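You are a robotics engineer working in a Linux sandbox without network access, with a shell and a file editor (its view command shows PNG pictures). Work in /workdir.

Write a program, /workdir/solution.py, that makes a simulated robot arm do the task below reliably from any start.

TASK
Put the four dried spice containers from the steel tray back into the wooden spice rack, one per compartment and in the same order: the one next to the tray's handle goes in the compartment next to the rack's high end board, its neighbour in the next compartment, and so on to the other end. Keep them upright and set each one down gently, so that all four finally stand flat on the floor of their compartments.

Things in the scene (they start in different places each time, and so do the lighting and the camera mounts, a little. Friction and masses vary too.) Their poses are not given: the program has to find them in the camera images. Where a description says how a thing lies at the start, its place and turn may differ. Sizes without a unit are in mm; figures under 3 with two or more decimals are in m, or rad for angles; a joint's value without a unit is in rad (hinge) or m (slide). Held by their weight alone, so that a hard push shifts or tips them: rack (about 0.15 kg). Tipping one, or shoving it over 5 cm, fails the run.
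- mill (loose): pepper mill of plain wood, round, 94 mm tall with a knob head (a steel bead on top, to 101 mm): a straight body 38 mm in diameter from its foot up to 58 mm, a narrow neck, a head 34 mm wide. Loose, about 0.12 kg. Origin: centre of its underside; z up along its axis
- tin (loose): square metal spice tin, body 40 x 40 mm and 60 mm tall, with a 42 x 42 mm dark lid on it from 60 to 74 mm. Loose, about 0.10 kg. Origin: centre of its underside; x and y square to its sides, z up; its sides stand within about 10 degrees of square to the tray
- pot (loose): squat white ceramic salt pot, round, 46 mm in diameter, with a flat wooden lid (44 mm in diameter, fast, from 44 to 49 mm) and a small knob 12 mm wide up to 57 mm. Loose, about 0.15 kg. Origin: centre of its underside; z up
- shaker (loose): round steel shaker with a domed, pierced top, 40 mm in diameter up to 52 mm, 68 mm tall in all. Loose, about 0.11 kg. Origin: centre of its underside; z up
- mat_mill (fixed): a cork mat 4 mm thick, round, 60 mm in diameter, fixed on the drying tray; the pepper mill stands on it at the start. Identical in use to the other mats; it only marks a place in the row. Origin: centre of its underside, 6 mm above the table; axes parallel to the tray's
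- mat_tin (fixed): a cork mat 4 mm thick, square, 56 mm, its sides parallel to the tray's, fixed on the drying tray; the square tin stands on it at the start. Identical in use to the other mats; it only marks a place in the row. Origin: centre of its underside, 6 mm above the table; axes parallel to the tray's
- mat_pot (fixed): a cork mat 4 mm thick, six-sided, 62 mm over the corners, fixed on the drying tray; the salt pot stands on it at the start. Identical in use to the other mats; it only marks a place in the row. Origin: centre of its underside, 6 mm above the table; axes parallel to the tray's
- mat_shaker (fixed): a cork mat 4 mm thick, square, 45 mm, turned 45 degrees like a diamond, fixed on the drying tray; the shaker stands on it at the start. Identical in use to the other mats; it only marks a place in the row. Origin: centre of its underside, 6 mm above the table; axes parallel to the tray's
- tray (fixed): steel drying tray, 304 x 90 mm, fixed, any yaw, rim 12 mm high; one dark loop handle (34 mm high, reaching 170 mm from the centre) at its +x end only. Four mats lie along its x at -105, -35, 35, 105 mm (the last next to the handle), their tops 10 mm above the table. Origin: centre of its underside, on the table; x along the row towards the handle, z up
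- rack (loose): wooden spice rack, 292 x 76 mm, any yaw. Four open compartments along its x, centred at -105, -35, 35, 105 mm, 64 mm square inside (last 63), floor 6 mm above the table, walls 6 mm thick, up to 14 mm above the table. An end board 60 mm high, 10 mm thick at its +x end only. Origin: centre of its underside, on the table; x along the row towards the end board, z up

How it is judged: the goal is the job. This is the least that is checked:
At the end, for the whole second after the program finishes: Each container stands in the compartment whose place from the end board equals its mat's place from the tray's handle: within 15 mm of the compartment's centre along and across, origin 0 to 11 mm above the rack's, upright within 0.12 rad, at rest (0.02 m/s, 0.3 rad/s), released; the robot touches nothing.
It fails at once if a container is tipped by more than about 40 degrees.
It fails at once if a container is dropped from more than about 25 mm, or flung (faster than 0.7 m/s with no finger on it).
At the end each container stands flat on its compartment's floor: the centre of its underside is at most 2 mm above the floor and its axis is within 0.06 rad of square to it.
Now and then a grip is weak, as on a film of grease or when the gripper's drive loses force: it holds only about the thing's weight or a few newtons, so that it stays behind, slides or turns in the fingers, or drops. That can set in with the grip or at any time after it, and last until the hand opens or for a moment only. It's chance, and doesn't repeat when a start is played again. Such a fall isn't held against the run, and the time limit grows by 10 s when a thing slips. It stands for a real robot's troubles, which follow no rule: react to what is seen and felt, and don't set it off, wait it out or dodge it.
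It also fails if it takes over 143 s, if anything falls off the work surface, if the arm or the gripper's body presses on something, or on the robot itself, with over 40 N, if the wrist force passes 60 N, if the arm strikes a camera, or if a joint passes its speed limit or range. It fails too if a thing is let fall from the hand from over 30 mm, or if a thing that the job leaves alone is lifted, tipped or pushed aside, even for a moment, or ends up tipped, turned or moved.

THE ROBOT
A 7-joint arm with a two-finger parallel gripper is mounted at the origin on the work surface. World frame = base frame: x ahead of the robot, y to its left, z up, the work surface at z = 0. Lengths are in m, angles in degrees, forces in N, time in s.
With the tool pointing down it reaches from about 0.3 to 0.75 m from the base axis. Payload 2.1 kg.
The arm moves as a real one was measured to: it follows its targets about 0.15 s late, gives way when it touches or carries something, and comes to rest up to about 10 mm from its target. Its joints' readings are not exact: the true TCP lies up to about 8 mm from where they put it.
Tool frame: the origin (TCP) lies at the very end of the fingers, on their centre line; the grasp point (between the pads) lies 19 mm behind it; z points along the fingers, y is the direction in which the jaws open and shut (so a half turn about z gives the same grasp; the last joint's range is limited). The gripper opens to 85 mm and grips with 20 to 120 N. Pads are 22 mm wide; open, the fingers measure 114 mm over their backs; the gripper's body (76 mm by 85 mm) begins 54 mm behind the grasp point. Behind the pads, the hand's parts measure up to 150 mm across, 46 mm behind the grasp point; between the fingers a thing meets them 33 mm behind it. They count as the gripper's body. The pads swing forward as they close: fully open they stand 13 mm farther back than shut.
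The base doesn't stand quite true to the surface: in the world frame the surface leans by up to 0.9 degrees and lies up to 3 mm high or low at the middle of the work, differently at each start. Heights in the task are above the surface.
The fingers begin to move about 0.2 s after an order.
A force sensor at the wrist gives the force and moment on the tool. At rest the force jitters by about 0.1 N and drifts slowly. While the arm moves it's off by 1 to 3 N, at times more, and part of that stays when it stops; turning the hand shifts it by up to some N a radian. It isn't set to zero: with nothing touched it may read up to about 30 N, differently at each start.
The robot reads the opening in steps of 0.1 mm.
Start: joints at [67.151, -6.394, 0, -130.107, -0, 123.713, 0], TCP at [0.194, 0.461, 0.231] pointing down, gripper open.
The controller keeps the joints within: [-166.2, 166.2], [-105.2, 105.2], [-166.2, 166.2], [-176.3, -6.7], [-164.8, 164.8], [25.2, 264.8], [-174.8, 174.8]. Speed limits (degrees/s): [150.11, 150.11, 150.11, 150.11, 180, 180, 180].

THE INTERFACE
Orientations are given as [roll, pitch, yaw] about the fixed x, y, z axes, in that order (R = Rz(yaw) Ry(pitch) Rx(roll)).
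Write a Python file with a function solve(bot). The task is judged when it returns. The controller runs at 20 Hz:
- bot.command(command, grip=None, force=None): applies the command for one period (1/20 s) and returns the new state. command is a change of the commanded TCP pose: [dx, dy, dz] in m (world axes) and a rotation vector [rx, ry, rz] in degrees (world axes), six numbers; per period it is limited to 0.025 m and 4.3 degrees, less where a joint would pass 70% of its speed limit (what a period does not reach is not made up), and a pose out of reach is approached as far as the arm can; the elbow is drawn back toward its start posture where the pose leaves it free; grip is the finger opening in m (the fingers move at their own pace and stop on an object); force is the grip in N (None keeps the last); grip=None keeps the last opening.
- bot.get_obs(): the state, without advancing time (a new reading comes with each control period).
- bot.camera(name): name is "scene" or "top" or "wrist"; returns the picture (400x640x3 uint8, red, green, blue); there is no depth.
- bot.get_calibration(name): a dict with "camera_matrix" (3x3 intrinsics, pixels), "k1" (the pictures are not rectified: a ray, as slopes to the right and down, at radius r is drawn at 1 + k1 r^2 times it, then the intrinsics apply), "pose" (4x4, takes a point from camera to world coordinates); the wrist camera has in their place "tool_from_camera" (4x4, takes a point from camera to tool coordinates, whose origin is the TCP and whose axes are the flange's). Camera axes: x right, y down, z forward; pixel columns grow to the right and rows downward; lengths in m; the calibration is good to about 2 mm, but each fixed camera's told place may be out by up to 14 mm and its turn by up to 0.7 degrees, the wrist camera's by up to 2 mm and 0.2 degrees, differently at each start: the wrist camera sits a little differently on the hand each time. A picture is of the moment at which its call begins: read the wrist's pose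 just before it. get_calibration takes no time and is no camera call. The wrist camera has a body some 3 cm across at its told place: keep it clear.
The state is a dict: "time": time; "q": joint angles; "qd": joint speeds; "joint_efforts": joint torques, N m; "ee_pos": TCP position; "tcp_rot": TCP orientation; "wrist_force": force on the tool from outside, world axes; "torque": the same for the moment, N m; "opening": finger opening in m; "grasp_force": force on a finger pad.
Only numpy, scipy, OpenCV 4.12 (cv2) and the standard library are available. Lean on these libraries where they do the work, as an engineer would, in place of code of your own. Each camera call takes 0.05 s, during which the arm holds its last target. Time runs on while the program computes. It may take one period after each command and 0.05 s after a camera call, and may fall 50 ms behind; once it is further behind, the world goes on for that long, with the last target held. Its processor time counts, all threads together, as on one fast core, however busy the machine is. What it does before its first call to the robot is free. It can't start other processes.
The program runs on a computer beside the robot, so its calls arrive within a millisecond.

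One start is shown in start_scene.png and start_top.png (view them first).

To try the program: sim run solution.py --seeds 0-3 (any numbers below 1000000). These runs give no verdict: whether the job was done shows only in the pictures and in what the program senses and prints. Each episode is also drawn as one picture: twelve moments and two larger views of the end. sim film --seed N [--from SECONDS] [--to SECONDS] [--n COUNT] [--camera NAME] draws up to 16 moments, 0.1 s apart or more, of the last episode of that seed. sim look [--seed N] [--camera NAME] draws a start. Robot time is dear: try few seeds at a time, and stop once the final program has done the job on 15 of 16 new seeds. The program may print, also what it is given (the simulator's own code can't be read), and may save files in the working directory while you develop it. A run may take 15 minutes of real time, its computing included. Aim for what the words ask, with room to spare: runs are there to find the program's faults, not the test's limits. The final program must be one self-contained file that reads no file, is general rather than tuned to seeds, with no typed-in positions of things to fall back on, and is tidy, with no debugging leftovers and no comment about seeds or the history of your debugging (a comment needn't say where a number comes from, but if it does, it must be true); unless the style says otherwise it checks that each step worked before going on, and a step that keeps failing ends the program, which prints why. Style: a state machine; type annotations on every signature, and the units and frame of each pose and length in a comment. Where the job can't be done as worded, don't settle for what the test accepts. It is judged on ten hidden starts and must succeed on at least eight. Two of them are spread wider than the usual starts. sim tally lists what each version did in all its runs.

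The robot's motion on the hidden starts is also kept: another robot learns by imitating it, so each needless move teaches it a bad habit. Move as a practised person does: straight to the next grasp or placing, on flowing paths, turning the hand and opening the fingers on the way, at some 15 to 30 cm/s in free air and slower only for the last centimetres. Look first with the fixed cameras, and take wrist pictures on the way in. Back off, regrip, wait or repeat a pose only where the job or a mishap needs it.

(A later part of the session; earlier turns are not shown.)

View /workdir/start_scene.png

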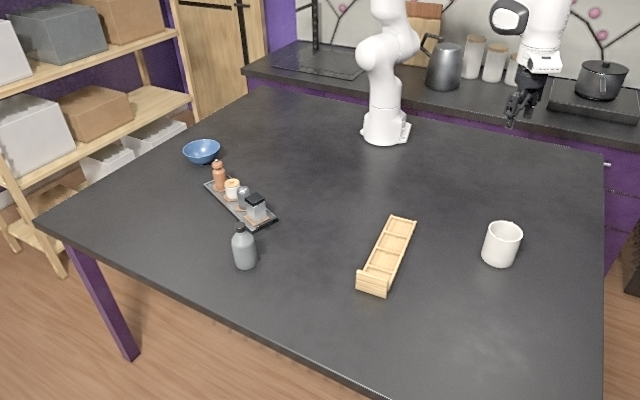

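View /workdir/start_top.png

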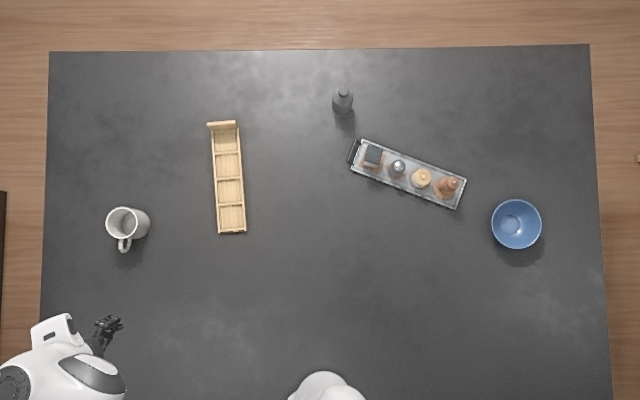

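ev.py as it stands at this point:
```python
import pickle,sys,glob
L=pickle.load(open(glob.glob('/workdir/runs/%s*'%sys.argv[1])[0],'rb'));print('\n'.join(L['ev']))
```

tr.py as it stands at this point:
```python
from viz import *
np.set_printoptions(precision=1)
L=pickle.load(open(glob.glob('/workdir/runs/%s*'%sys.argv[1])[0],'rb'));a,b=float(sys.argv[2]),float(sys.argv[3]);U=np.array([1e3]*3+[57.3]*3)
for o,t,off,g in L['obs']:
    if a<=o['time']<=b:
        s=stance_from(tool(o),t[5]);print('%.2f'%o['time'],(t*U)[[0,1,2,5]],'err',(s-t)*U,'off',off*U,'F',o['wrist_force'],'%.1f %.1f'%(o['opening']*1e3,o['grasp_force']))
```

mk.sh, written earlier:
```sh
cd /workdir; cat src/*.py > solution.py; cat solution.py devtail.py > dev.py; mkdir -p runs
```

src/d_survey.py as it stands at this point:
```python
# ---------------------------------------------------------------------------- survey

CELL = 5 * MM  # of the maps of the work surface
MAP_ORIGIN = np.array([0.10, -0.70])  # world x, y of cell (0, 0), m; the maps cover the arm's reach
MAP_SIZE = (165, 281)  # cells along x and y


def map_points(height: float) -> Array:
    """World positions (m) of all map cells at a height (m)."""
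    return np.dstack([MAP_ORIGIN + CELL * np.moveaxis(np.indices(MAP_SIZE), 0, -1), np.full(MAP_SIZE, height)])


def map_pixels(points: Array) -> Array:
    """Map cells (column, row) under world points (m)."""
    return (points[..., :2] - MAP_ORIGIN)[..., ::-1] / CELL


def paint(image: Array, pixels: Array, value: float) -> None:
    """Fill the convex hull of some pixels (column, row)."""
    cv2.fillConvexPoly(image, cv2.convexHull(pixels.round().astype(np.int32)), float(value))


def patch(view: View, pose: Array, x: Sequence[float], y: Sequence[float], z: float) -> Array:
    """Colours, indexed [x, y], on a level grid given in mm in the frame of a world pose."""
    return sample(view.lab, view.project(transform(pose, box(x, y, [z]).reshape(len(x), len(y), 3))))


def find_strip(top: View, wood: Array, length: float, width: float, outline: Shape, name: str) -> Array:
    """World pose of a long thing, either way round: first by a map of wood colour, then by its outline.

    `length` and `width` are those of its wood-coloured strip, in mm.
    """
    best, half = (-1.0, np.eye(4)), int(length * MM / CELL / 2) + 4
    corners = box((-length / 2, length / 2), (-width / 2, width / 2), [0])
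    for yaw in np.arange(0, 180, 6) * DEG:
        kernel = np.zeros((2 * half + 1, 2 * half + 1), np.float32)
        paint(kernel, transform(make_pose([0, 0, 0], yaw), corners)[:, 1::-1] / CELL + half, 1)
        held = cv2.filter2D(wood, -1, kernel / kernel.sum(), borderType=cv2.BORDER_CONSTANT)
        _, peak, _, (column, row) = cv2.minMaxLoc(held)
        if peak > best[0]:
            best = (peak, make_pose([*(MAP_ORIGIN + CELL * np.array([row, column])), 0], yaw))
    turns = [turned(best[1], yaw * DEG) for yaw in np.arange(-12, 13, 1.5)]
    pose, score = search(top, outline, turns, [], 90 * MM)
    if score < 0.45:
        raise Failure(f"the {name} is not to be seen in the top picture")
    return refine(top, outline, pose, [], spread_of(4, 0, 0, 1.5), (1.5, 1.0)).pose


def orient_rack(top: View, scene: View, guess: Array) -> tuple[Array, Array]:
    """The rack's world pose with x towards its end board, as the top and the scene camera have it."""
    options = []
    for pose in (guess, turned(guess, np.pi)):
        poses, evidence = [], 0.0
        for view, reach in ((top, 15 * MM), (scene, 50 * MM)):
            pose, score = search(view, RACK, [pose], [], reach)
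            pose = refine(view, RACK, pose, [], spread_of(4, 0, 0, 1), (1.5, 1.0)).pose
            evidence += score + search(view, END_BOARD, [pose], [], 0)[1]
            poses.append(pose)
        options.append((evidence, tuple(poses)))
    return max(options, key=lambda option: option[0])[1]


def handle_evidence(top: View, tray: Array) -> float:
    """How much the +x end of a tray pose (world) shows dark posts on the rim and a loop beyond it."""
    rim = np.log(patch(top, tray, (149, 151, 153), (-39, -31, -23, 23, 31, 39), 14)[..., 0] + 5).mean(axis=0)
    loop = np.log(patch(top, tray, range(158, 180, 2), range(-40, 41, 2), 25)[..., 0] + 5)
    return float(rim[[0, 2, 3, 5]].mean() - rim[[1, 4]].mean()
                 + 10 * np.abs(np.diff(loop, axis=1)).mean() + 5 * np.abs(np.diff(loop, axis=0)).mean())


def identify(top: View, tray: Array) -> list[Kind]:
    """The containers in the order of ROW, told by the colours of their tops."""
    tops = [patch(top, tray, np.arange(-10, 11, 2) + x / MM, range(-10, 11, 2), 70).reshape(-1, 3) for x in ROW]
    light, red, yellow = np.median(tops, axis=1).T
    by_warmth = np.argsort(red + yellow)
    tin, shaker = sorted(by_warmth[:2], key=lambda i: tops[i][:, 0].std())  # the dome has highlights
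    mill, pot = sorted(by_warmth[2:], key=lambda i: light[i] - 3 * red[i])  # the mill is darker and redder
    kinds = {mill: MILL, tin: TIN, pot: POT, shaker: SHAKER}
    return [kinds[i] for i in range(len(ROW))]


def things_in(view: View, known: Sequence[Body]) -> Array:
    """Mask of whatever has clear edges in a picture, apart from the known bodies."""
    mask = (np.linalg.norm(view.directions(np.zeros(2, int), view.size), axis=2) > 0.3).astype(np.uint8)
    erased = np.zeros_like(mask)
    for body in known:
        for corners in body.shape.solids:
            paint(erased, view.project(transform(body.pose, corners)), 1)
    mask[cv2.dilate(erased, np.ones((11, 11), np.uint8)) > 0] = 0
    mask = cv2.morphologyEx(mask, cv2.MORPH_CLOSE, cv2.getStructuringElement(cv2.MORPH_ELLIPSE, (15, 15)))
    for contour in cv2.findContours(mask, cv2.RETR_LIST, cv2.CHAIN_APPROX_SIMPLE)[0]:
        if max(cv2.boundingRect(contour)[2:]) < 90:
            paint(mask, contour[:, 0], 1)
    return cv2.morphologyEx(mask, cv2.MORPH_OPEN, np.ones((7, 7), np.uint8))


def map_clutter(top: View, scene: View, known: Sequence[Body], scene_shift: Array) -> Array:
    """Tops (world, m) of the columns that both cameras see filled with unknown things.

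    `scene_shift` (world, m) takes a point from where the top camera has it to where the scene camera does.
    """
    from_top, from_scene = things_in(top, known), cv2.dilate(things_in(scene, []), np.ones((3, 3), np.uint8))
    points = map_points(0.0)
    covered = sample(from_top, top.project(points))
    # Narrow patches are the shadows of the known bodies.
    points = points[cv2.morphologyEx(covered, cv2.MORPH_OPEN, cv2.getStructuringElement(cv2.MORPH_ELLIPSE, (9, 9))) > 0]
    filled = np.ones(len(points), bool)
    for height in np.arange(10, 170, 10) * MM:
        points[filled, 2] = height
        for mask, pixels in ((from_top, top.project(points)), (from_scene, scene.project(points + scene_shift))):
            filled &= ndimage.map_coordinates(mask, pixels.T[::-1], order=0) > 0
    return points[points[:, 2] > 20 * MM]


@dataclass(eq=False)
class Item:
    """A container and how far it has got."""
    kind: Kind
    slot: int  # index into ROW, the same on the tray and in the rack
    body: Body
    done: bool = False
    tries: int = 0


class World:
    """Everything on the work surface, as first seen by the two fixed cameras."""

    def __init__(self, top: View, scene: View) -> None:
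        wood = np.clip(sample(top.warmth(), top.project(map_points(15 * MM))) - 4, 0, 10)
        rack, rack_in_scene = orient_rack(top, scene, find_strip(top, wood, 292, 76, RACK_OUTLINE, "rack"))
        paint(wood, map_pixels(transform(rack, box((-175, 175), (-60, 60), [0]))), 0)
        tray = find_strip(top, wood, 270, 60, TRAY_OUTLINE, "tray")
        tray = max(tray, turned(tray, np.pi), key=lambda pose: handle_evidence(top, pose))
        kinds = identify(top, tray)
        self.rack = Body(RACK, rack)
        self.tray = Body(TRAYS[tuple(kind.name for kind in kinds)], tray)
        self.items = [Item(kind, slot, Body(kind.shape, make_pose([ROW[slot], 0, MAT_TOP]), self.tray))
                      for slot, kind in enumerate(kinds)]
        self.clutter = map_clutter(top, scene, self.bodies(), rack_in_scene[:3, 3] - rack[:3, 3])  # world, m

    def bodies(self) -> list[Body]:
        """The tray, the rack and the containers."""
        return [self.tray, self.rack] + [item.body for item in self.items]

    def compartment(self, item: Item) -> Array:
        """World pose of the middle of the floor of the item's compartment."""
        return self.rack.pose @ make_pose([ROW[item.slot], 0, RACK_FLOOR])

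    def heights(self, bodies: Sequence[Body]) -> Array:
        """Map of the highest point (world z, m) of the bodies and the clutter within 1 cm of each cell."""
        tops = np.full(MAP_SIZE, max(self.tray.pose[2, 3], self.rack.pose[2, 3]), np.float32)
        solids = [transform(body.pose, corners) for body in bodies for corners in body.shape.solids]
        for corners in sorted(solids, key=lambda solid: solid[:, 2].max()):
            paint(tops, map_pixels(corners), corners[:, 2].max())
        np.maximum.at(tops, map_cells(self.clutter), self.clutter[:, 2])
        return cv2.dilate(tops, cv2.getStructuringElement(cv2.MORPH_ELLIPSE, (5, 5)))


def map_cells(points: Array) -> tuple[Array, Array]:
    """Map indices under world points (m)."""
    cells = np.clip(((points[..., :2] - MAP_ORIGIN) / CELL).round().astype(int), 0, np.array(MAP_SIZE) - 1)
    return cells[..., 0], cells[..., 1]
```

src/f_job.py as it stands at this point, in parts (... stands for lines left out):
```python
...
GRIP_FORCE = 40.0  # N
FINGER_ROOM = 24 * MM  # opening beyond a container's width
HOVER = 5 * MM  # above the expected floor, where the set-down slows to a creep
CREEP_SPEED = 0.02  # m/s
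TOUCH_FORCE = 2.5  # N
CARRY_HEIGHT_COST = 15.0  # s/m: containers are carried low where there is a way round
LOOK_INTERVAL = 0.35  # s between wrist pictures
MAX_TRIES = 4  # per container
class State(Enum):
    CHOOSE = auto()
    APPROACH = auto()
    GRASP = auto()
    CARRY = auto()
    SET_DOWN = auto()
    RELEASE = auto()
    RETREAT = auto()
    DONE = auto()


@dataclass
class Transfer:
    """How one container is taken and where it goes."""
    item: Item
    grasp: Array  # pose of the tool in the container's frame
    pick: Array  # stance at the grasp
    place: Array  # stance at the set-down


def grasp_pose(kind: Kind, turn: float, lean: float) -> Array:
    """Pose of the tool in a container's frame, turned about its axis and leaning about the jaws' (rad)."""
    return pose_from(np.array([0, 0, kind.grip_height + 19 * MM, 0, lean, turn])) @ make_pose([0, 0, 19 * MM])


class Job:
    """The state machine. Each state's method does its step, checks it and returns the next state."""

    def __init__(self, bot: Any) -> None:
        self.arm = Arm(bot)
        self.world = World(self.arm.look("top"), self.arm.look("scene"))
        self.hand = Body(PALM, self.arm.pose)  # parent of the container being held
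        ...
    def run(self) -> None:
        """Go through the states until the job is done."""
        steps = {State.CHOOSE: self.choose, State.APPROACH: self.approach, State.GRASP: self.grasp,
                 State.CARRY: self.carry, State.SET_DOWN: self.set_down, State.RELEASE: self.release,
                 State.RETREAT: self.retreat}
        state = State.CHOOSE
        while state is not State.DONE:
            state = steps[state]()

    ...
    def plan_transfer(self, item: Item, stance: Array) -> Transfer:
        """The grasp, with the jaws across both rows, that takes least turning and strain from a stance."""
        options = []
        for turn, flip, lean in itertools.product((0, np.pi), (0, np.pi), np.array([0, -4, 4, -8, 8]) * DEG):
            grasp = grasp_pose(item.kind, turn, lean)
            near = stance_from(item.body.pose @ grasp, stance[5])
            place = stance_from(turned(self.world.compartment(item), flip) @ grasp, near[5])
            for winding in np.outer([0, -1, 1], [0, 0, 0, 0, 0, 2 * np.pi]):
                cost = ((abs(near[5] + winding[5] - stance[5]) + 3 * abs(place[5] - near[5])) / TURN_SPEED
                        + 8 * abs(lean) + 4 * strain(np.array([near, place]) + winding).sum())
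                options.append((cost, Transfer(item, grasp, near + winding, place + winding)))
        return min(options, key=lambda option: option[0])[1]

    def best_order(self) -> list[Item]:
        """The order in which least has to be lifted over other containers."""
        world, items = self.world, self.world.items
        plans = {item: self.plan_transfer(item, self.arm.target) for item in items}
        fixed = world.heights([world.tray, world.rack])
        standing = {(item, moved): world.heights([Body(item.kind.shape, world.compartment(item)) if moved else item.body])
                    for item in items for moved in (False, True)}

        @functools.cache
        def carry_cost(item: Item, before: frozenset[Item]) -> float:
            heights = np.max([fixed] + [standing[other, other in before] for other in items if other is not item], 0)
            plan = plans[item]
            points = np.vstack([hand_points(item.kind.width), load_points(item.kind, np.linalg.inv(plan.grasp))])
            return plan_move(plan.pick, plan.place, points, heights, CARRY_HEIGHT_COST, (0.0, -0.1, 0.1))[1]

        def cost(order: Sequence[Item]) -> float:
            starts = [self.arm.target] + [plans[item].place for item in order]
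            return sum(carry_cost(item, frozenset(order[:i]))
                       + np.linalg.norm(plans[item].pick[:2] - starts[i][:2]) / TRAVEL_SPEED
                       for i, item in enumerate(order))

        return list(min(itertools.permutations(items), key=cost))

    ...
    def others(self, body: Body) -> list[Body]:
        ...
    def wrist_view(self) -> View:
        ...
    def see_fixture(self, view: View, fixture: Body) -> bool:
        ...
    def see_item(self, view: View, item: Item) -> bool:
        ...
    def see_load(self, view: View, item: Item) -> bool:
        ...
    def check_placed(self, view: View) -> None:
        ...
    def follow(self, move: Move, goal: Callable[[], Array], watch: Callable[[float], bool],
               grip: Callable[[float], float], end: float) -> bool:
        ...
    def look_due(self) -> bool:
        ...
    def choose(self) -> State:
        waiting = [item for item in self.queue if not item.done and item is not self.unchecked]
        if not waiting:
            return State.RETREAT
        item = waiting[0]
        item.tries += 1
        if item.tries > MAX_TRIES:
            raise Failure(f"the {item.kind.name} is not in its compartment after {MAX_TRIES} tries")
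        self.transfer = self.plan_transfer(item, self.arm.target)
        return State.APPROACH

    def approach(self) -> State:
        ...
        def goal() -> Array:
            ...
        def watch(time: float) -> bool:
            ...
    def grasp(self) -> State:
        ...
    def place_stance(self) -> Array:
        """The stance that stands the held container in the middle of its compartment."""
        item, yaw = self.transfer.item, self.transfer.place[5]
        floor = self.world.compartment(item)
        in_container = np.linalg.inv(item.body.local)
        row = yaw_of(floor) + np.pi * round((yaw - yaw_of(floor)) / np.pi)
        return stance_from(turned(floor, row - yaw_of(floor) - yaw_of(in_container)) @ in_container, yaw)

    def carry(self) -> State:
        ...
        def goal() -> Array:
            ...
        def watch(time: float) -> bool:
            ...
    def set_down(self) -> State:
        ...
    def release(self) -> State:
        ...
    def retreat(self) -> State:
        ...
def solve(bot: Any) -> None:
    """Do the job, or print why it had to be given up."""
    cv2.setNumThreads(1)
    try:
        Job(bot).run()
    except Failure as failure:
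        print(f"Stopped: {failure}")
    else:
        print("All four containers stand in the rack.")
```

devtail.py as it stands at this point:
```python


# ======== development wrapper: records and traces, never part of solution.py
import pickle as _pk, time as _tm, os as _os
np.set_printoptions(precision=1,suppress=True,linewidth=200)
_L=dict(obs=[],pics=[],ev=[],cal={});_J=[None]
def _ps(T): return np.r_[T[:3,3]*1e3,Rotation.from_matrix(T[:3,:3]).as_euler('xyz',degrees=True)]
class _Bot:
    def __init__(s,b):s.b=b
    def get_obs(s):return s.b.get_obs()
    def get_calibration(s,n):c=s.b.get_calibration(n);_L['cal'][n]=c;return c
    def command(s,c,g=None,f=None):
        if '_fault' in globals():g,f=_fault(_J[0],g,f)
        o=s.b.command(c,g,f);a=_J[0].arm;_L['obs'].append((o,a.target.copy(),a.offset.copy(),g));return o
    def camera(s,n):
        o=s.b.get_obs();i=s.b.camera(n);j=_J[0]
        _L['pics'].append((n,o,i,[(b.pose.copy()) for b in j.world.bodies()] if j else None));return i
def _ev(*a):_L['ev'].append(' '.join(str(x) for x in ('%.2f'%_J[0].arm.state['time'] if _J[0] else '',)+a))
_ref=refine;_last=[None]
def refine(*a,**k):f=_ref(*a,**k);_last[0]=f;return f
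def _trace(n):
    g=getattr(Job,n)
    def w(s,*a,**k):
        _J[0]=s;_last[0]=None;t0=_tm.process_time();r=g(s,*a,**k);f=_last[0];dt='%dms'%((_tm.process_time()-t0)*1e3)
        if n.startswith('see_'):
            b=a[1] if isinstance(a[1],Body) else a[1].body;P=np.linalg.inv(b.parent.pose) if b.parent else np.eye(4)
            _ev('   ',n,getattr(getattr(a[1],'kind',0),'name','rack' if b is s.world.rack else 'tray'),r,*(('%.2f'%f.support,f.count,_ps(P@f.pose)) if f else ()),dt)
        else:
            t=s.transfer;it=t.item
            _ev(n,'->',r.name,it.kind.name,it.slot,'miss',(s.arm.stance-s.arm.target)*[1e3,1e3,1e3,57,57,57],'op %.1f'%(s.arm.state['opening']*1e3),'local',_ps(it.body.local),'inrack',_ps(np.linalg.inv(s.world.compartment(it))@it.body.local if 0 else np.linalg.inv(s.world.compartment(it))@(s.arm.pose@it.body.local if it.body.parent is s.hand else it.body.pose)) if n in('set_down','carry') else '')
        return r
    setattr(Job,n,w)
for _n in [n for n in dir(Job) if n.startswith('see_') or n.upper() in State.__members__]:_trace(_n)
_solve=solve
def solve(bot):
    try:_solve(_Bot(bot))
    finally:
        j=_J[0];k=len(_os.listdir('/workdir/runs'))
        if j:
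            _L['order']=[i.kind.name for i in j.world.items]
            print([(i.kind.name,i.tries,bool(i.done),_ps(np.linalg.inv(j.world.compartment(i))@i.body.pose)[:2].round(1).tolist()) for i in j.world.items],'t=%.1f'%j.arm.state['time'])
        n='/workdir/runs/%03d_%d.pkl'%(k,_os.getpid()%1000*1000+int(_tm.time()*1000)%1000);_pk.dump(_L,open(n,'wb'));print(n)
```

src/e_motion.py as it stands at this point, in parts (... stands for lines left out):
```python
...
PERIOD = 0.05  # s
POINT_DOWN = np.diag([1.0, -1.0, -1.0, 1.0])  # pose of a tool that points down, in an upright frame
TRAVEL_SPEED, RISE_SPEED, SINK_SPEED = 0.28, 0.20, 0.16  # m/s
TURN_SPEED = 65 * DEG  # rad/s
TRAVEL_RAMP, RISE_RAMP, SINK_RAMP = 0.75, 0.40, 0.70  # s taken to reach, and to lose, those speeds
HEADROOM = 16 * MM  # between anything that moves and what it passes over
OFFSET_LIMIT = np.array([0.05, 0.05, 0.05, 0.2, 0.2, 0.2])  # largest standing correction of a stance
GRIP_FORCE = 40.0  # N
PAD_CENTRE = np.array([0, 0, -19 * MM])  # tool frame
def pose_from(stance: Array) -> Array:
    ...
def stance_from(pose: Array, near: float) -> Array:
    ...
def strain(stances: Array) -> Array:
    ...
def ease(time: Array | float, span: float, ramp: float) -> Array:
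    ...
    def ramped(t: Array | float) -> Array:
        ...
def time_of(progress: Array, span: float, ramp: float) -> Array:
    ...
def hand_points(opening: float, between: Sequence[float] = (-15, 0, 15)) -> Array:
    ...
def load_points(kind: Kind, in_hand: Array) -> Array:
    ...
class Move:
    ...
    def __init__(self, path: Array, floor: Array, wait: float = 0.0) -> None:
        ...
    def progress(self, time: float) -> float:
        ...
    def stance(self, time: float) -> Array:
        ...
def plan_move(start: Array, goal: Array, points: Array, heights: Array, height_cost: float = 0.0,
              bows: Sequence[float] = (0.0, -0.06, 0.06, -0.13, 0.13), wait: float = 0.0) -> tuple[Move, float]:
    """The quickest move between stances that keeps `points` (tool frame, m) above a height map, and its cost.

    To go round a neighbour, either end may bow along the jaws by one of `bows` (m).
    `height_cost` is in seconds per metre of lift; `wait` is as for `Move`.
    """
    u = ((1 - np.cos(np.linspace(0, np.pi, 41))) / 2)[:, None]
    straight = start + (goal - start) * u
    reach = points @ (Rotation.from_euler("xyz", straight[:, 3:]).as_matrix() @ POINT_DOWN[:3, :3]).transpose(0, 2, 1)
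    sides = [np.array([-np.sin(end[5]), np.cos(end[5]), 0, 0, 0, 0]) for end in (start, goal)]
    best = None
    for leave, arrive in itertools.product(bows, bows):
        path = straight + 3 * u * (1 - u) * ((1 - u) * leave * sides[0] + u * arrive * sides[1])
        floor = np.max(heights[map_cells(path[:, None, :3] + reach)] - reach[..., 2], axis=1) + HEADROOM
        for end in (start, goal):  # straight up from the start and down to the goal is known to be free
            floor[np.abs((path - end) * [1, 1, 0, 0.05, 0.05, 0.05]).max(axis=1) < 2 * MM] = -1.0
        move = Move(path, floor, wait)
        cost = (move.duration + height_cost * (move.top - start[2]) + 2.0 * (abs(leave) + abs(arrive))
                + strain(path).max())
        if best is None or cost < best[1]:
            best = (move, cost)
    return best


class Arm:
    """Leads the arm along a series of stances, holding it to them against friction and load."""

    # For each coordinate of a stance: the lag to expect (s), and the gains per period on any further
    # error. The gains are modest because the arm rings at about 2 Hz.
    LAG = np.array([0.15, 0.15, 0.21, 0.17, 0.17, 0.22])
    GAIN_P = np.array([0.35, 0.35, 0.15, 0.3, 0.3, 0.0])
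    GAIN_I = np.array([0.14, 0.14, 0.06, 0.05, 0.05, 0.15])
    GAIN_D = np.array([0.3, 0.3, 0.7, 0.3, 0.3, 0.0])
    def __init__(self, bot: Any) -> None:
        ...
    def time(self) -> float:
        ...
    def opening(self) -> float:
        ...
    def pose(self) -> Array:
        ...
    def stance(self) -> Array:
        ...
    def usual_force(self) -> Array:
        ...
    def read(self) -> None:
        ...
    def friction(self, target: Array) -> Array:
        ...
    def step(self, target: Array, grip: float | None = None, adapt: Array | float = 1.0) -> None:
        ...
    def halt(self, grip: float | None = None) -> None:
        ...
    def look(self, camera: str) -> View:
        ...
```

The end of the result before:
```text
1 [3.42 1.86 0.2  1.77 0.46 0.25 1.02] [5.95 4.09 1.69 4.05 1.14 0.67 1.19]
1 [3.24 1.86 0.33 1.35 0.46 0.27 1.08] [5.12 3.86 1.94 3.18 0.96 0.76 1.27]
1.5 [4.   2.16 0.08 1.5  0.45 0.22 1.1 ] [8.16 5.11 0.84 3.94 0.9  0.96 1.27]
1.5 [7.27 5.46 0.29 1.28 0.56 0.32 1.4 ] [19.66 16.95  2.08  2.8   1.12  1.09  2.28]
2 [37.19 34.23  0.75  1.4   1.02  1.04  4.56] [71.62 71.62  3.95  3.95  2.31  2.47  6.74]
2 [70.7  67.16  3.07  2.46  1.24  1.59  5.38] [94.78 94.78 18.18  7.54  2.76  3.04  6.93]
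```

```bash
cd /workdir; sed -i 's/GAIN_P = np.array(\[0.35, 0.35,/GAIN_P = np.array([0.3, 0.3,/; s/GAIN_I = np.array(\[0.14, 0.14,/GAIN_I = np.array([0.12, 0.12,/' src/e_motion.py
python3 - <<'E'
s=open('/workdir/src/d_survey.py').read()
s=s.replace('''    done: bool = False
    tries: int = 0
''','''    placed: bool = False  # seen standing in its compartment
    missing: bool = False  # has to be looked for before anything else is done with it
    astray: bool = False  # not in a row, so it may be taken from any side
    tries: int = 0
''')
open('/workdir/src/d_survey.py','w').write(s)
E
cat > src/f_job.py <<'E'
# ---------------------------------------------------------------------------- wrist camera

class Eye:
    """Keeps the world up to date from the wrist camera's pictures."""

    def __init__(self, arm: Arm, world: World) -> None:
        self.arm, self.world = arm, world
        self.hand = Body(PALM, arm.pose)  # at the last picture; parent of the container being held
        self.sighted: set[Body] = set()  # bodies that have been seen well
        self.view: View | None = None
        self.fingers: list[Body] = []
        self.time = arm.time  # of the last picture, s

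    def look(self) -> None:
        """Take the picture that the other methods use."""
        self.view = self.arm.look("wrist")
        self.hand.local, self.time = self.arm.pose, self.arm.time
        self.fingers = [Body(FINGER, make_pose([0, 0, 0], side) @ make_pose([0, self.arm.opening / 2, 0]), self.hand)
                        for side in (0, np.pi)]

    def due(self) -> bool:
        """Whether it is time for the next picture."""
        return self.arm.time > self.time + LOOK_INTERVAL - PERIOD / 2

    def others(self, body: Body) -> list[Body]:
        """What may hide a body."""
        items = [item.body for item in self.world.items if item.body is not body and not item.missing]
        return [self.hand, *self.fingers, *items]

    def see_fixture(self, fixture: Body) -> bool:
        """Correct the pose of the tray or rack, if the picture shows enough of it."""
        others, known = self.others(fixture), fixture in self.sighted
        pose, _ = search(self.view, fixture.shape, [fixture.pose], others, (12 if known else 35) * MM)
        spread = spread_of(3, 2, 0.25, 0.5) if known else spread_of(5, 6, 0.7, 1.5)
        fit = refine(self.view, fixture.shape, pose, others, spread)
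        if fit.count < (90 if known else 150) or fit.support < 0.62:
            return False
        if not self.sighted:  # the top camera's error is much the same for everything it saw
            shift = fit.pose[:3, 3] - fixture.pose[:3, 3]
            self.world.clutter += shift
            for body in (self.world.tray, self.world.rack):
                body.local = make_pose(shift) @ body.local
        fixture.local = fit.pose
        if fit.count >= 200 and fit.support > 0.78:
            self.sighted.add(fixture)
        return True

    def see_item(self, item: Item) -> bool:
        """Correct the place of a container at rest, if the picture shows it."""
        body, others = item.body, self.others(item.body)
        turns = (-8, -4, 0, 4, 8) if item.kind.square and body not in self.sighted else (0,)
        pose, _ = search(self.view, body.shape, [turned(body.pose, turn * DEG) for turn in turns], others, 7 * MM)
        fit = refine(self.view, body.shape, pose, others, spread_of(2, 0, 0, 3 * item.kind.square), (2.0, 1.4))
        if fit.count < 35 or fit.support < 0.5:
            return False
        body.put(fit.pose, body.parent)
        self.sighted.add(body)
        return True

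    def see_grip(self, item: Item) -> None:
        """Measure how a container that has just been gripped sits in the hand."""
        spread = np.kron(np.eye(2), self.hand.pose[:3, :3]) @ np.diag([1.5 * MM, 1.5 * MM, 0.3 * MM, 0, 0, 0])
        fit = refine(self.view, item.body.shape, item.body.pose, [self.hand, *self.fingers], spread)
        if fit.support > 0.45:
            item.body.put(fit.pose, self.hand)

    def see_slip(self, item: Item) -> bool:
        """Whether the held container has slid or swung between the pads; if so, take its new pose."""
        body, hand, others = item.body, self.hand.pose, [self.hand, *self.fingers]
        pads = transform(hand, PAD_CENTRE)
        slide, shift = np.r_[hand[:3, 2], 0, 0, 0], np.r_[hand[:3, 0], 0, 0, 0]
        swing = np.r_[np.cross(hand[:3, 1], body.pose[:3, 3] - pads), hand[:3, 1]]
        spread = np.column_stack([4 * MM * slide, 0.4 * MM * shift, 1.5 * DEG * swing, np.zeros((6, 3))])
        fit = refine(self.view, body.shape, body.pose, others, spread)
        if fit.support < 0.55:
            guesses = [nudged(body.pose, depth * MM * slide + angle * DEG * swing)
                       for depth in range(4, 40, 4) for angle in (0, -12, 12)]
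            pose, _ = search(self.view, body.shape, guesses, others, 2 * MM)
            other = refine(self.view, body.shape, pose, others, spread, (2.0, 1.4))
            if other.support < max(0.5, fit.support + 0.1):
                return False
            fit = other
        change = np.linalg.inv(body.pose) @ fit.pose
        if np.linalg.norm(change[:3, 3]) < 4 * MM and tilt_of(change) < 5 * DEG:
            return False
        body.put(fit.pose, self.hand)
        return True


# ---------------------------------------------------------------------------- the job

FINGER_ROOM = 24 * MM  # opening beyond a container's width
HOVER = 8 * MM  # above the expected floor, where the set-down slows to a creep
CREEP_SPEED = 0.025  # m/s
TOUCH_FORCE, BUMP_FORCE = 2.2, 14.0  # N
CARRY_HEIGHT_COST = 15.0  # s/m: containers are carried low where there is a way round
LOOK_INTERVAL = 0.3  # s between wrist pictures
MAX_TRIES = 5  # per container


class State(Enum):
    CHOOSE = auto()
    APPROACH = auto()
    GRASP = auto()
    CARRY = auto()
    SET_DOWN = auto()
    RELEASE = auto()
    SLIPPED = auto()
    FIND = auto()
    RETREAT = auto()
    DONE = auto()


@dataclass
class Transfer:
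    """How one container is taken and where it goes."""
    item: Item
    grasp: Array  # pose of the tool in the container's frame
    pick: Array  # stance at the grasp
    place: Array  # stance at the set-down
    spot: Body  # where the container's underside is to stand


def grasp_pose(kind: Kind, turn: float, lean: float) -> Array:
    """Pose of the tool in a container's frame, turned about its axis and leaning about the jaws' (rad)."""
    return pose_from(np.r_[[0, 0, kind.grip_height] - PAD_CENTRE, 0, lean, turn]) @ make_pose(-PAD_CENTRE)


class Job:
    """The state machine. Each state's method does its step, checks it and returns the next state."""

    def __init__(self, bot: Any) -> None:
        self.arm = Arm(bot)
        self.world = World(self.arm.look("top"), self.arm.look("scene"))
        self.eye = Eye(self.arm, self.world)
        self.queue = self.best_order()
        self.transfer: Transfer | None = None
        self.unchecked: Item | None = None  # released, but not yet seen standing in its compartment
        self.held_width = 0.0  # opening at the grasp, m

    def run(self) -> None:
        """Go through the states until the job is done."""
        steps = {State.CHOOSE: self.choose, State.APPROACH: self.approach, State.GRASP: self.grasp,
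                 State.CARRY: self.carry, State.SET_DOWN: self.set_down, State.RELEASE: self.release,
                 State.SLIPPED: self.slipped, State.FIND: self.find, State.RETREAT: self.retreat}
        state = State.CHOOSE
        while state is not State.DONE:
            state = steps[state]()

    # ---- planning

    def plan_transfer(self, item: Item, stance: Array) -> Transfer:
        """The grasp, with the jaws across both rows, that takes least turning and strain from a stance."""
        options = []
        for turn, flip, lean in itertools.product((0, np.pi), (0, np.pi), np.array([0, -4, 4, -8, 8]) * DEG):
            grasp = grasp_pose(item.kind, turn, lean)
            near = stance_from(item.body.pose @ grasp, stance[5])
            place = stance_from(turned(self.world.compartment(item), flip) @ grasp, near[5])
            for winding in np.outer([0, -1, 1], [0, 0, 0, 0, 0, 2 * np.pi]):
                cost = ((abs(near[5] + winding[5] - stance[5]) + 3 * abs(place[5] - near[5])) / TURN_SPEED
                        + 8 * abs(lean) + 4 * strain(np.array([near, place]) + winding).sum())
                options.append((cost, Transfer(item, grasp, near + winding, place + winding, None)))
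        return min(options, key=lambda option: option[0])[1]

    def best_order(self) -> list[Item]:
        """The order in which least has to be lifted over other containers."""
        world, items = self.world, self.world.items
        plans = {item: self.plan_transfer(item, self.arm.target) for item in items}
        fixed = world.heights([world.tray, world.rack])
        standing = {(item, moved): world.heights([Body(item.kind.shape, world.compartment(item)) if moved else item.body])
                    for item in items for moved in (False, True)}

        @functools.cache
        def carry_cost(item: Item, before: frozenset[Item]) -> float:
            heights = np.max([fixed] + [standing[other, other in before] for other in items if other is not item], 0)
            plan = plans[item]
            points = np.vstack([hand_points(item.kind.width), load_points(item.kind, np.linalg.inv(plan.grasp))])
            return plan_move(plan.pick, plan.place, points, heights, CARRY_HEIGHT_COST, (0.0, -0.1, 0.1))[1]

        def cost(order: Sequence[Item]) -> float:
            starts = [self.arm.target] + [plans[item].place for item in order]
            return sum(carry_cost(item, frozenset(order[:i]))
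                       + np.linalg.norm(plans[item].pick[:2] - starts[i][:2]) / TRAVEL_SPEED
                       for i, item in enumerate(order))

        return list(min(itertools.permutations(items), key=cost))

    def place_stance(self) -> Array:
        """The stance that stands the held container in the middle of its compartment."""
        item, yaw = self.transfer.item, self.transfer.place[5]
        floor = self.world.compartment(item)
        in_container = np.linalg.inv(item.body.local)
        row = yaw_of(floor) + np.pi * round((yaw - yaw_of(floor)) / np.pi)
        return stance_from(turned(floor, row - yaw_of(floor) - yaw_of(in_container)) @ in_container, yaw)

    # ---- shared steps

    def follow(self, move: Move, goal: Callable[[], Array], grip: float | None = None,
               cut: float = 0.0) -> Iterator[float]:
        """Make a move, bending it towards `goal()` as the pictures correct that; yields its time (s) each period.

        The fingers go to `grip` (m) once the travel has begun. The last `cut` seconds are left out.
        """
        correction, time = np.zeros((2, 6)), 0.0
        while time < move.duration - cut:
            before = self.arm.error_time
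            self.arm.read()
            time += np.clip(self.arm.time - before, PERIOD, 2 * PERIOD) if time else PERIOD
            correction += 0.5 * (np.array([goal() - move.path[-1], correction[0]]) - correction)
            self.arm.step(move.stance(time) + move.progress(time) * correction[1],
                          grip if time > move.travel_start else None)
            yield time

    def bumped(self) -> bool:
        """Whether the hand has run into something."""
        return bool(np.linalg.norm(self.arm.forces[-1] - self.arm.usual_force) > BUMP_FORCE)

    def check_released(self) -> None:
        """Look whether the container last released stands within its compartment."""
        item = self.unchecked
        self.eye.look()
        self.eye.see_fixture(self.world.rack)
        if self.eye.see_item(item):
            miss = (np.linalg.inv(self.world.compartment(item)) @ item.body.pose)[:2, 3]
            item.placed = np.abs(miss).max() < 32 * MM - item.kind.width / 2
            self.unchecked = None

    # ---- states

    def choose(self) -> State:
        waiting = [item for item in self.queue if not item.placed and item is not self.unchecked]
        if not waiting:
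            return State.RETREAT
        item = waiting[0]
        item.tries += 1
        if item.tries > MAX_TRIES:
            raise Failure(f"the {item.kind.name} is not in its compartment after {MAX_TRIES} tries")
        self.transfer = self.plan_transfer(item, self.arm.target)
        return State.APPROACH

    def approach(self) -> State:
        arm, eye, transfer = self.arm, self.eye, self.transfer
        item, opening = transfer.item, transfer.item.kind.width + FINGER_ROOM
        move, _ = plan_move(arm.target, transfer.pick, hand_points(opening), self.world.heights(self.world.bodies()))

        def goal() -> Array:
            return stance_from(item.body.pose @ transfer.grasp, transfer.pick[5])

        seen = False
        for time in self.follow(move, goal, opening, cut=0.1):
            if self.unchecked and move.progress(time) < 0.2 and eye.due() and time > 0.3:
                self.check_released()
            elif eye.due() and np.linalg.norm(arm.stance[:2] - transfer.pick[:2]) < 0.2 and time < move.duration - 0.3:
                eye.look()
                if eye.see_fixture(item.body.parent):
                    seen |= eye.see_item(item)
            if self.bumped():
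                raise Failure("bump")
        if not seen:
            raise Failure("not seen")
        return State.GRASP

    def grasp(self) -> State:
        arm, item = self.arm, self.transfer.item
        for _ in range(30):
            arm.step(arm.target, 0.0, adapt=float(arm.opening > item.kind.width + 12 * MM))
            if arm.state["grasp_force"] > 0.5 * GRIP_FORCE:
                break
        if abs(arm.opening - item.kind.width) > 6 * MM:
            raise Failure("missed")
        self.eye.look()
        item.body.put(item.body.pose, self.eye.hand)
        item.body.local[1, 3] = 0.0  # the jaws centre it
        self.eye.see_grip(item)
        self.held_width = arm.opening
        return State.CARRY

    def carry(self) -> State:
        arm, eye, item = self.arm, self.eye, self.transfer.item
        points = np.vstack([hand_points(item.kind.width), load_points(item.kind, item.body.local)])
        heights = self.world.heights([body for body in self.world.bodies() if body is not item.body])

        def goal() -> Array:
            return self.place_stance() + [0, 0, HOVER, 0, 0, 0]

        move, _ = plan_move(arm.target, goal(), points, heights, CARRY_HEIGHT_COST, wait=0.3)
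        for time in self.follow(move, goal, cut=0.2):
            if arm.opening < self.held_width - 3 * MM or arm.state["grasp_force"] < 0.5 * GRIP_FORCE or self.bumped():
                return State.SLIPPED
            if eye.due() and time > 0.37:
                eye.look()
                if eye.see_slip(item):
                    return State.SLIPPED
                if np.linalg.norm(arm.stance[:2] - move.path[-1, :2]) < 0.2:
                    eye.see_fixture(self.world.rack)
        return State.SET_DOWN

    def slipped(self) -> State:
        self.eye.look()
        self.arm.halt()
        for _ in range(10):
            self.eye.look()
            self.eye.see_slip(self.transfer.item)
            self.arm.step(self.arm.target); self.arm.step(self.arm.target)
        raise Failure("slipped")

    def find(self) -> State:
        raise Failure("find")

    def set_down(self) -> State:
        arm = self.arm
        goal, unloaded = self.place_stance(), arm.usual_force[2]
        while arm.target[2] > goal[2] - 14 * MM:
            target, before = arm.target + 0.3 * (goal - arm.target), arm.stance[2]
            target[2] = arm.target[2] - CREEP_SPEED * PERIOD
            arm.step(target, adapt=np.array([1, 1, 0, 1, 1, 1]))
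            stalled = before - arm.stance[2] < 0.4 * CREEP_SPEED * PERIOD
            if stalled and min(arm.forces[-1][2], arm.forces[-2][2]) > unloaded + TOUCH_FORCE:
                break
        return State.RELEASE

    def release(self) -> State:
        arm, item = self.arm, self.transfer.item
        held = np.linalg.inv(self.world.rack.pose) @ arm.pose @ item.body.local
        item.body.put(self.world.rack.pose @ make_pose([*held[:2, 3], RACK_FLOOR], yaw_of(held)), self.world.rack)
        rest = np.r_[arm.target[:2], arm.stance[2] - 1 * MM, arm.target[3:]]
        for _ in range(20):
            arm.step(rest, item.kind.width + FINGER_ROOM, adapt=0.0)
            if arm.opening > item.kind.width + 4 * MM:
                break
        self.unchecked = item
        return State.CHOOSE

    def retreat(self) -> State:
        goal = self.arm.target + [0, 0, 0.09, 0, 0, 0]
        for _ in self.follow(Move(np.array([self.arm.target, goal]), np.full(2, -1.0)), lambda: goal):
            pass
        self.check_released()
        return State.DONE


def solve(bot: Any) -> None:
    """Do the job, or print why it had to be given up."""
    cv2.setNumThreads(1)
    try:
        Job(bot).run()
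    except Failure as failure:
        print(f"Stopped: {failure}")
    else:
        print("All four containers stand in the rack.")
E
python3 - <<'E'
s=open('/workdir/devtail.py').read()
a=s.index('def _trace');b=s.index('_solve=solve')
s=s[:a]+'''def _trace(C,n):
    g=getattr(C,n)
    def w(s,*a,**k):
        if C is Job:_J[0]=s
        _last[0]=None;t0=_tm.process_time();r=g(s,*a,**k);f=_last[0];dt='%dms'%((_tm.process_time()-t0)*1e3)
        if C is Eye:
            b=a[0] if isinstance(a[0],Body) else a[0].body;P=np.linalg.inv(b.parent.pose) if b.parent else np.eye(4)
            _ev('   ',n,getattr(getattr(a[0],'kind',0),'name','rack' if b is s.world.rack else 'tray'),r,*(('%.2f'%f.support,f.count,_ps(P@f.pose)) if f else ()),dt)
        else:
            it=s.transfer.item if s.transfer else s.queue[0]
            _ev(n,'->',r.name,it.kind.name,it.slot,'miss',(s.arm.stance-s.arm.target)*[1e3,1e3,1e3,57,57,57],'op %.1f'%(s.arm.opening*1e3),*(('inrack',_ps(np.linalg.inv(s.world.compartment(it))@(s.arm.pose@it.body.local if it.body.parent is s.eye.hand else it.body.pose))) if n in('set_down','carry') else ('local',_ps(it.body.local))))
        return r
    setattr(C,n,w)
for _n in dir(Job):
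    if _n.upper() in State.__members__:_trace(Job,_n)
for _n in dir(Eye):
    if _n.startswith('see_'):_trace(Eye,_n)
'''+s[b:]
s=s.replace("i.done","i.placed").replace("a.offset.copy(),g))","a.sent.copy(),g))")
s=s.replace("k=len(_os.listdir('/workdir/runs'))","k=0").replace("n='/workdir/runs/%03d_%d.pkl'%(k,_os.getpid()%1000*1000+int(_tm.time()*1000)%1000)","n='/workdir/runs/%d.pkl'%(int(_tm.time()*1000)%10**8)")
open('/workdir/devtail.py','w').write(s)
E
sh mk.sh; sim run dev.py --seeds 3
```

```text
seed 3: ran (16.67 s, 0.42 s of it while the program computed)
  peaks (forces smoothed over 0.04 s; joint_speed as a share of its limit): {'wrist_N': 6.22, 'joint_speed': 0.35}
  printed:
    Stopped: slipped
    [('mill', 1, True, [-0.5, -0.6]), ('shaker', 0, False, [370.1, 337.7]), ('tin', 0, False, [238.4, 370.6]), ('pot', 1, False, [105.8, 402.9])] t=15.4
    /workdir/runs/21345841.pkl
seed 3 drawn, picture: /workdir/pics/film_9_3.png
1 run
```

```bash
cd /workdir; python3 ev.py 21345841; python3 tr.py 21345841 12.0 14.6 | cut -d' ' -f1-60 | sed 's/off \[[^]]*\]//'
```

```text
0.05 choose -> APPROACH mill 0 miss [ 0. -0.  0. -0.  0.  0.] op 85.4 local [-105.    0.   10.    0.    0.    0.]
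3.02     see_fixture tray True 0.90 302 [ 570.5 -182.9    5.2   -0.6   -0.2   28.6] 27ms
3.02     see_item mill True 0.74 125 [-105.7    2.4   10.    -0.     0.    -0. ] 11ms
3.32     see_fixture tray True 0.91 271 [ 571.2 -183.1    4.5   -0.7   -0.2   28.6] 20ms
3.32     see_item mill True 0.72 123 [-105.9    3.    10.    -0.     0.    -0. ] 7ms
3.62     see_fixture tray True 0.98 402 [ 570.9 -181.3    4.1   -0.7   -0.2   28.9] 24ms
3.62     see_item mill True 0.70 125 [-106.4    2.6   10.    -0.     0.    -0. ] 11ms
3.92     see_fixture tray True 0.92 348 [ 571.5 -179.9    2.8   -0.7   -0.3   29. ] 20ms
3.92     see_item mill True 0.72 121 [-106.6    2.3   10.    -0.     0.    -0. ] 8ms
4.22     see_fixture tray True 0.86 279 [ 571.6 -179.2    2.2   -0.7   -0.3   29. ] 20ms
4.22     see_item mill True 0.60 123 [-106.3    2.3   10.    -0.     0.    -0. ] 11ms
4.47 approach -> GRASP mill 0 miss [ 2.6 -3.4  4.8 -0.   0.9  0.2] op 62.0 local [-106.3    2.3   10.    -0.     0.    -0. ]
4.87     see_grip mill None 0.62 99 [ -1.1  -0.7  46.6 179.6   0.2   0. ] 4ms
4.87 grasp -> CARRY mill 0 miss [ 3.3 -1.1  0.2  0.4  0.2  0. ] op 35.9 local [ -1.1  -0.7  46.6 179.6   0.2   0. ]
5.32     see_slip mill False 0.57 100 [ -0.8  -0.7  47.4 179.6   0.3   0. ] 8ms
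5.62     see_slip mill False 0.55 98 [  0.1  -0.7  47.1 179.6   1.    0. ] 8ms
5.92     see_slip mill False 0.68 100 [  0.4  -0.7  47.6 179.6   1.2   0. ] 3ms
6.22     see_slip mill False 0.72 100 [  0.4  -0.7  47.4 179.6   1.2   0. ] 4ms
6.52     see_slip mill False 0.69 100 [  0.4  -0.7  47.5 179.6   1.3   0. ] 8ms
6.82     see_slip mill False 0.71 100 [  0.4  -0.7  47.7 179.6   1.1   0. ] 4ms
7.12     see_slip mill False 0.72 100 [  0.5  -0.7  47.7 179.6   1.3   0. ] 8ms
7.12     see_fixture rack True 0.88 202 [ 442.   269.7   -0.     0.1    1.  -123.1] 15ms
7.42     see_slip mill False 0.67 100 [  0.4  -0.7  47.5 179.6   1.2   0. ] 3ms
7.42     see_fixture rack True 0.90 203 [ 441.1  270.5    0.6   -0.     1.  -122.9] 20ms
7.72     see_slip mill False 0.65 100 [  0.6  -0.7  47.5 179.6   1.4   0. ] 7ms
7.72     see_fixture rack True 0.88 190 [ 440.4  270.8    1.6    0.     1.  -123. ] 11ms
8.02     see_slip mill False 0.68 100 [  0.5  -0.7  47.6 179.6   1.3   0. ] 8ms
8.02     see_fixture rack True 0.75 208 [ 440.   271.     2.3    0.1    1.  -123.1] 19ms
8.32     see_slip mill False 0.68 100 [  0.4  -0.7  47.7 179.6   1.2   0. ] 7ms
8.32     see_fixture rack True 0.73 204 [ 439.8  271.1    2.     0.1    1.1 -123.1] 16ms
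8.42 carry -> SET_DOWN mill 0 miss [ 1.1 -0.4  2.8  0.1 -0.1 -0.4] op 35.8 inrack [ -0.6   1.3  11.3   0.1  -0.1 179.5]
9.02 set_down -> RELEASE mill 0 miss [-0.7 -0.8  8.  -0.1  0.5 -0.2] op 35.8 inrack [  1.4  -0.1   1.6  -0.1   0.5 179.8]
9.32 release -> CHOOSE mill 0 miss [ 0.1 -1.7  0.9 -0.3  0.5 -0.2] op 49.1 local [-103.6   -0.1    6.     0.     0.   179.8]
9.32 choose -> APPROACH pot 3 miss [ 0.1 -1.7  0.9 -0.3  0.5 -0.2] op 49.1 local [105.   0.  10.   0.   0.   0.]
9.62     see_fixture rack True 0.74 232 [ 439.7  271.2    1.7    0.2    1.1 -123. ] 15ms
9.62     see_item mill True 0.59 122 [-105.5   -0.6    6.     0.     0.   179.8] 8ms
11.52     see_fixture tray True 0.78 232 [ 570.2 -177.1    4.5   -0.8   -0.4   28.8] 20ms
11.52     see_item pot True 0.72 126 [102.6   0.   10.   -0.    0.    0. ] 11ms
11.82     see_fixture tray True 0.74 249 [ 570.1 -177.     5.    -0.9   -0.5   28.7] 23ms
11.82     see_item pot True 0.82 130 [102.9   0.4  10.   -0.    0.    0. ] 11ms
12.12     see_fixture tray True 0.86 336 [ 570.2 -177.5    4.7   -0.9   -0.5   28.9] 24ms
12.12     see_item pot True 0.81 130 [103.2   1.   10.   -0.    0.   -0. ] 8ms
12.42     see_fixture tray True 0.76 294 [ 570.5 -177.2    4.1   -0.9   -0.5   28.9] 24ms
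12.42     see_item pot True 0.75 129 [103.1   1.1  10.   -0.    0.    0. ] 7ms
12.87 approach -> GRASP pot 3 miss [0.3 0.9 3.8 0.1 0.2 0.5] op 70.0 local [103.1   1.1  10.   -0.    0.    0. ]
13.27     see_grip pot None 0.68 100 [ -2.6  -0.7  20.2 179.6  -0.3   0.3] 4ms
13.27 grasp -> CARRY pot 3 miss [ 2.3  1.4  3.1  0.4 -0.3  0.3] op 44.7 local [ -2.6  -0.7  20.2 179.6  -0.3   0.3]
13.52 carry -> SLIPPED pot 3 miss [ 2.7  1.4 -4.4  0.6 -0.5  0.2] op 45.5 inrack [106.8 401.3   9.9  -1.1   0.4 151.9]
13.87     see_slip pot False 0.76 102 [ -0.4  -0.7  18.6 179.6   1.6   0.3] 4ms
14.02     see_slip pot False 0.70 102 [ -0.5  -0.7  18.5 179.6   1.6   0.3] 4ms
14.17     see_slip pot False 0.71 101 [ -0.3  -0.7  18.3 179.6   1.8   0.3] 4ms
14.32     see_slip pot False 0.71 101 [ -0.2  -0.7  18.2 179.6   1.9   0.3] 4ms
14.47     see_slip pot False 0.71 101 [ -0.2  -0.7  18.  179.6   1.9   0.3] 3ms
14.62     see_slip pot False 0.65 101 [ -0.1  -0.7  17.6 179.6   2.1   0.3] 8ms
14.77     see_slip pot False 0.65 101 [  0.1  -0.7  17.5 179.6   2.2   0.3] 8ms
14.92     see_slip pot False 0.60 101 [  0.1  -0.7  17.2 179.6   2.3   0.3] 4ms
15.07     see_slip pot True 0.59 101 [  0.2  -0.7  17.2 179.6   2.4   0.3] 8ms
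15.22     see_slip pot False 0.67 101 [  0.9  -0.7  17.6 179.6   2.6   0.3] 3ms
12.02 [ 651.1 -100.8  117.6   30.3] err [-6.6 23.3 12.5 -1.2 -1.4  2.6]  F [ 4.1 -1.   0.5] 70.0 0.0
12.07 [ 653.5 -108.2  112.8   29.9] err [-5.3 20.9 15.2 -1.2 -1.5  2.3]  F [ 3.4 -1.   0.6] 70.0 0.0
12.12 [ 655.5 -114.3  107.2   29.5] err [-3.9 18.1 17.5 -1.2 -1.6  2.1]  F [ 3.8 -0.4  1.7] 70.0 0.0
12.22 [ 658.2 -122.4   93.6   29. ] err [-1.9 11.1 20.8 -1.1 -1.3  1.6]  F [ 3.2 -1.9  1. ] 70.0 0.0
12.27 [ 659.  -124.6   86.    28.9] err [-1.2  8.  22.7 -1.  -1.   1.3]  F [ 3.4 -0.8  1. ] 70.0 0.0
12.32 [ 659.5 -125.9   78.2   28.9] err [-0.8  5.5 24.3 -0.9 -0.8  1.1]  F [ 3.6 -0.4  0.9] 70.0 0.0
12.37 [ 659.7 -126.4   70.5   28.8] err [-1.1  3.2 24.7 -0.6 -0.4  0.8]  F [ 3.7 -0.8  0.4] 70.0 0.0
12.42 [ 659.7 -126.6   63.2   28.8] err [-1.9  1.7 24.  -0.3 -0.   0.7]  F [ 3.9 -0.5  0. ] 70.0 0.0
12.52 [ 659.8 -126.6   50.7   28.9] err [-2.1  0.9 20.2  0.1  0.4  0.5]  F [ 3.6 -1.3 -0.4] 70.0 0.0
12.57 [ 659.8 -126.5   45.5   28.9] err [-1.7  1.1 18.4  0.1  0.4  0.5]  F [ 3.7 -0.7 -0.2] 70.0 0.0
12.62 [ 659.8 -126.4   41.2   28.9] err [-0.9  1.3 16.8  0.1  0.4  0.5]  F [ 4.1 -0.3  0.1] 70.0 0.0
12.67 [ 659.8 -126.3   37.8   28.9] err [-0.3  1.6 14.4  0.   0.3  0.6]  F [3.7 0.1 0.3] 70.0 0.0
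12.72 [ 659.9 -126.2   35.3   28.9] err [-0.   1.6 11.6  0.   0.3  0.6]  F [3.8 0.7 0.1] 70.0 0.0
12.77 [ 659.9 -126.2   33.7   28.9] err [0.  1.5 8.6 0.  0.2 0.6]  F [ 3.6 -0.4 -0.6] 70.0 0.0
12.82 [ 659.9 -126.2   32.7   28.9] err [0.2 1.2 5.9 0.1 0.2 0.5]  F [ 3.2 -0.4 -0.6] 70.0 0.0
12.87 [ 659.9 -126.2   32.2   28.9] err [0.3 0.9 3.8 0.1 0.2 0.5]  F [ 3.4 -0.4 -0.6] 70.0 0.0
12.92 [ 659.9 -126.2   32.2   28.9] err [0.5 0.6 2.5 0.2 0.1 0.4]  F [ 4.  -0.2 -0.5] 70.0 0.0
12.97 [ 659.9 -126.2   32.2   28.9] err [0.7 0.5 2.1 0.2 0.1 0.4]  F [ 3.8 -0.4 -0.3] 70.0 0.0
13.02 [ 659.9 -126.2   32.2   28.9] err [1.1 0.5 2.3 0.3 0.  0.4]  F [ 3.7 -0.3  0.3] 70.0 0.0
13.07 [ 659.9 -126.2   32.2   28.9] err [ 1.6  0.6  2.6  0.3 -0.1  0.3]  F [ 3.6 -0.4  0.3] 70.0 0.0
13.12 [ 659.9 -126.2   32.2   28.9] err [ 1.9  0.9  2.7  0.3 -0.1  0.3]  F [ 3.5 -0.4  0.1] 64.2 0.0
13.17 [ 659.9 -126.2   32.2   28.9] err [ 1.9  1.2  2.7  0.4 -0.2  0.3]  F [ 3.5 -0.4  0. ] 56.9 0.0
13.22 [ 659.9 -126.2   32.2   28.9] err [ 1.9  1.5  2.5  0.4 -0.2  0.3]  F [ 3.4 -0.4  0.2] 49.5 0.0
13.27 [ 659.9 -126.2   32.2   28.9] err [ 2.3  1.4  3.1  0.4 -0.3  0.3]  F [ 4.1 -1.  -0.1] 44.7 41.4
13.37 [ 659.9 -126.2   32.3   28.9] err [ 2.7  1.4  2.8  0.5 -0.4  0.3]  F [ 3.8 -0.3  3.4] 44.7 41.9
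13.42 [ 659.9 -126.2   33.2   28.9] err [ 2.7  1.4  2.   0.5 -0.4  0.2]  F [ 3.  -0.1  2.9] 44.7 41.9
13.47 [ 659.9 -126.2   35.4   28.9] err [ 2.7  1.4 -0.3  0.6 -0.4  0.2]  F [ 3.6 -0.4  2.6] 44.7 41.8
13.52 [ 659.9 -126.2   39.4   28.9] err [ 2.7  1.4 -4.4  0.6 -0.5  0.2]  F [ 3.9 -0.7 -0.1] 45.5 15.4
13.62 [ 659.9 -126.2   35.7   28.9] err [ 2.9  1.5 -0.5  0.6 -0.5  0.2]  F [ 3.4 -0.5 -0.2] 45.9 4.4
13.67 [ 659.9 -126.2   35.7   28.9] err [ 3.1  1.5 -0.4  0.6 -0.5  0.2]  F [ 3.5 -0.4  0.2] 45.8 1.3
13.72 [ 659.9 -126.2   35.7   28.9] err [ 3.2  1.6 -0.3  0.6 -0.6  0.2]  F [ 3.5 -0.6  0.1] 45.5 2.1
13.77 [ 659.9 -126.2   35.7   28.9] err [ 3.2  1.5 -0.3  0.6 -0.6  0.2]  F [ 3.8 -0.9  0.3] 45.5 3.6
13.82 [ 659.9 -126.2   35.7   28.9] err [ 3.2  1.4 -0.4  0.7 -0.6  0.2]  F [ 3.8 -0.6  0.6] 45.4 4.7
13.87 [ 659.9 -126.2   35.7   28.9] err [ 3.2  1.4 -0.4  0.7 -0.6  0.2]  F [ 3.7 -0.6  0.6] 45.4 4.9
13.97 [ 659.9 -126.2   35.7   28.9] err [ 3.2  1.4 -0.5  0.7 -0.6  0.2]  F [ 3.7 -0.6  0.6] 45.4 5.0
14.02 [ 659.9 -126.2   35.7   28.9] err [ 3.2  1.3 -0.5  0.7 -0.6  0.2]  F [ 3.7 -0.5  0.7] 45.4 5.0
14.12 [ 659.9 -126.2   35.7   28.9] err [ 3.2  1.3 -0.6  0.7 -0.6  0.2]  F [ 3.7 -0.3  0.6] 45.4 5.0
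14.17 [ 659.9 -126.2   35.7   28.9] err [ 3.1  1.3 -0.6  0.7 -0.5  0.1]  F [ 3.7 -0.3  0.6] 45.4 5.0
14.27 [ 659.9 -126.2   35.7   28.9] err [ 3.   1.2 -0.7  0.6 -0.5  0.1]  F [ 3.6 -0.   0.6] 45.4 5.0
14.32 [ 659.9 -126.2   35.7   28.9] err [ 3.   1.1 -0.7  0.6 -0.5  0.1]  F [ 3.8 -0.2  0.6] 45.4 5.0
14.42 [ 659.9 -126.2   35.7   28.9] err [ 3.   1.2 -0.8  0.6 -0.5  0.1]  F [3.7 0.  0.6] 45.4 5.0
14.47 [ 659.9 -126.2   35.7   28.9] err [ 2.9  1.1 -0.8  0.6 -0.5  0.1]  F [3.7 0.  0.5] 45.4 5.0
14.57 [ 659.9 -126.2   35.7   28.9] err [ 2.9  1.  -0.9  0.6 -0.4  0. ]  F [3.6 0.2 0.4] 45.4 5.0
```

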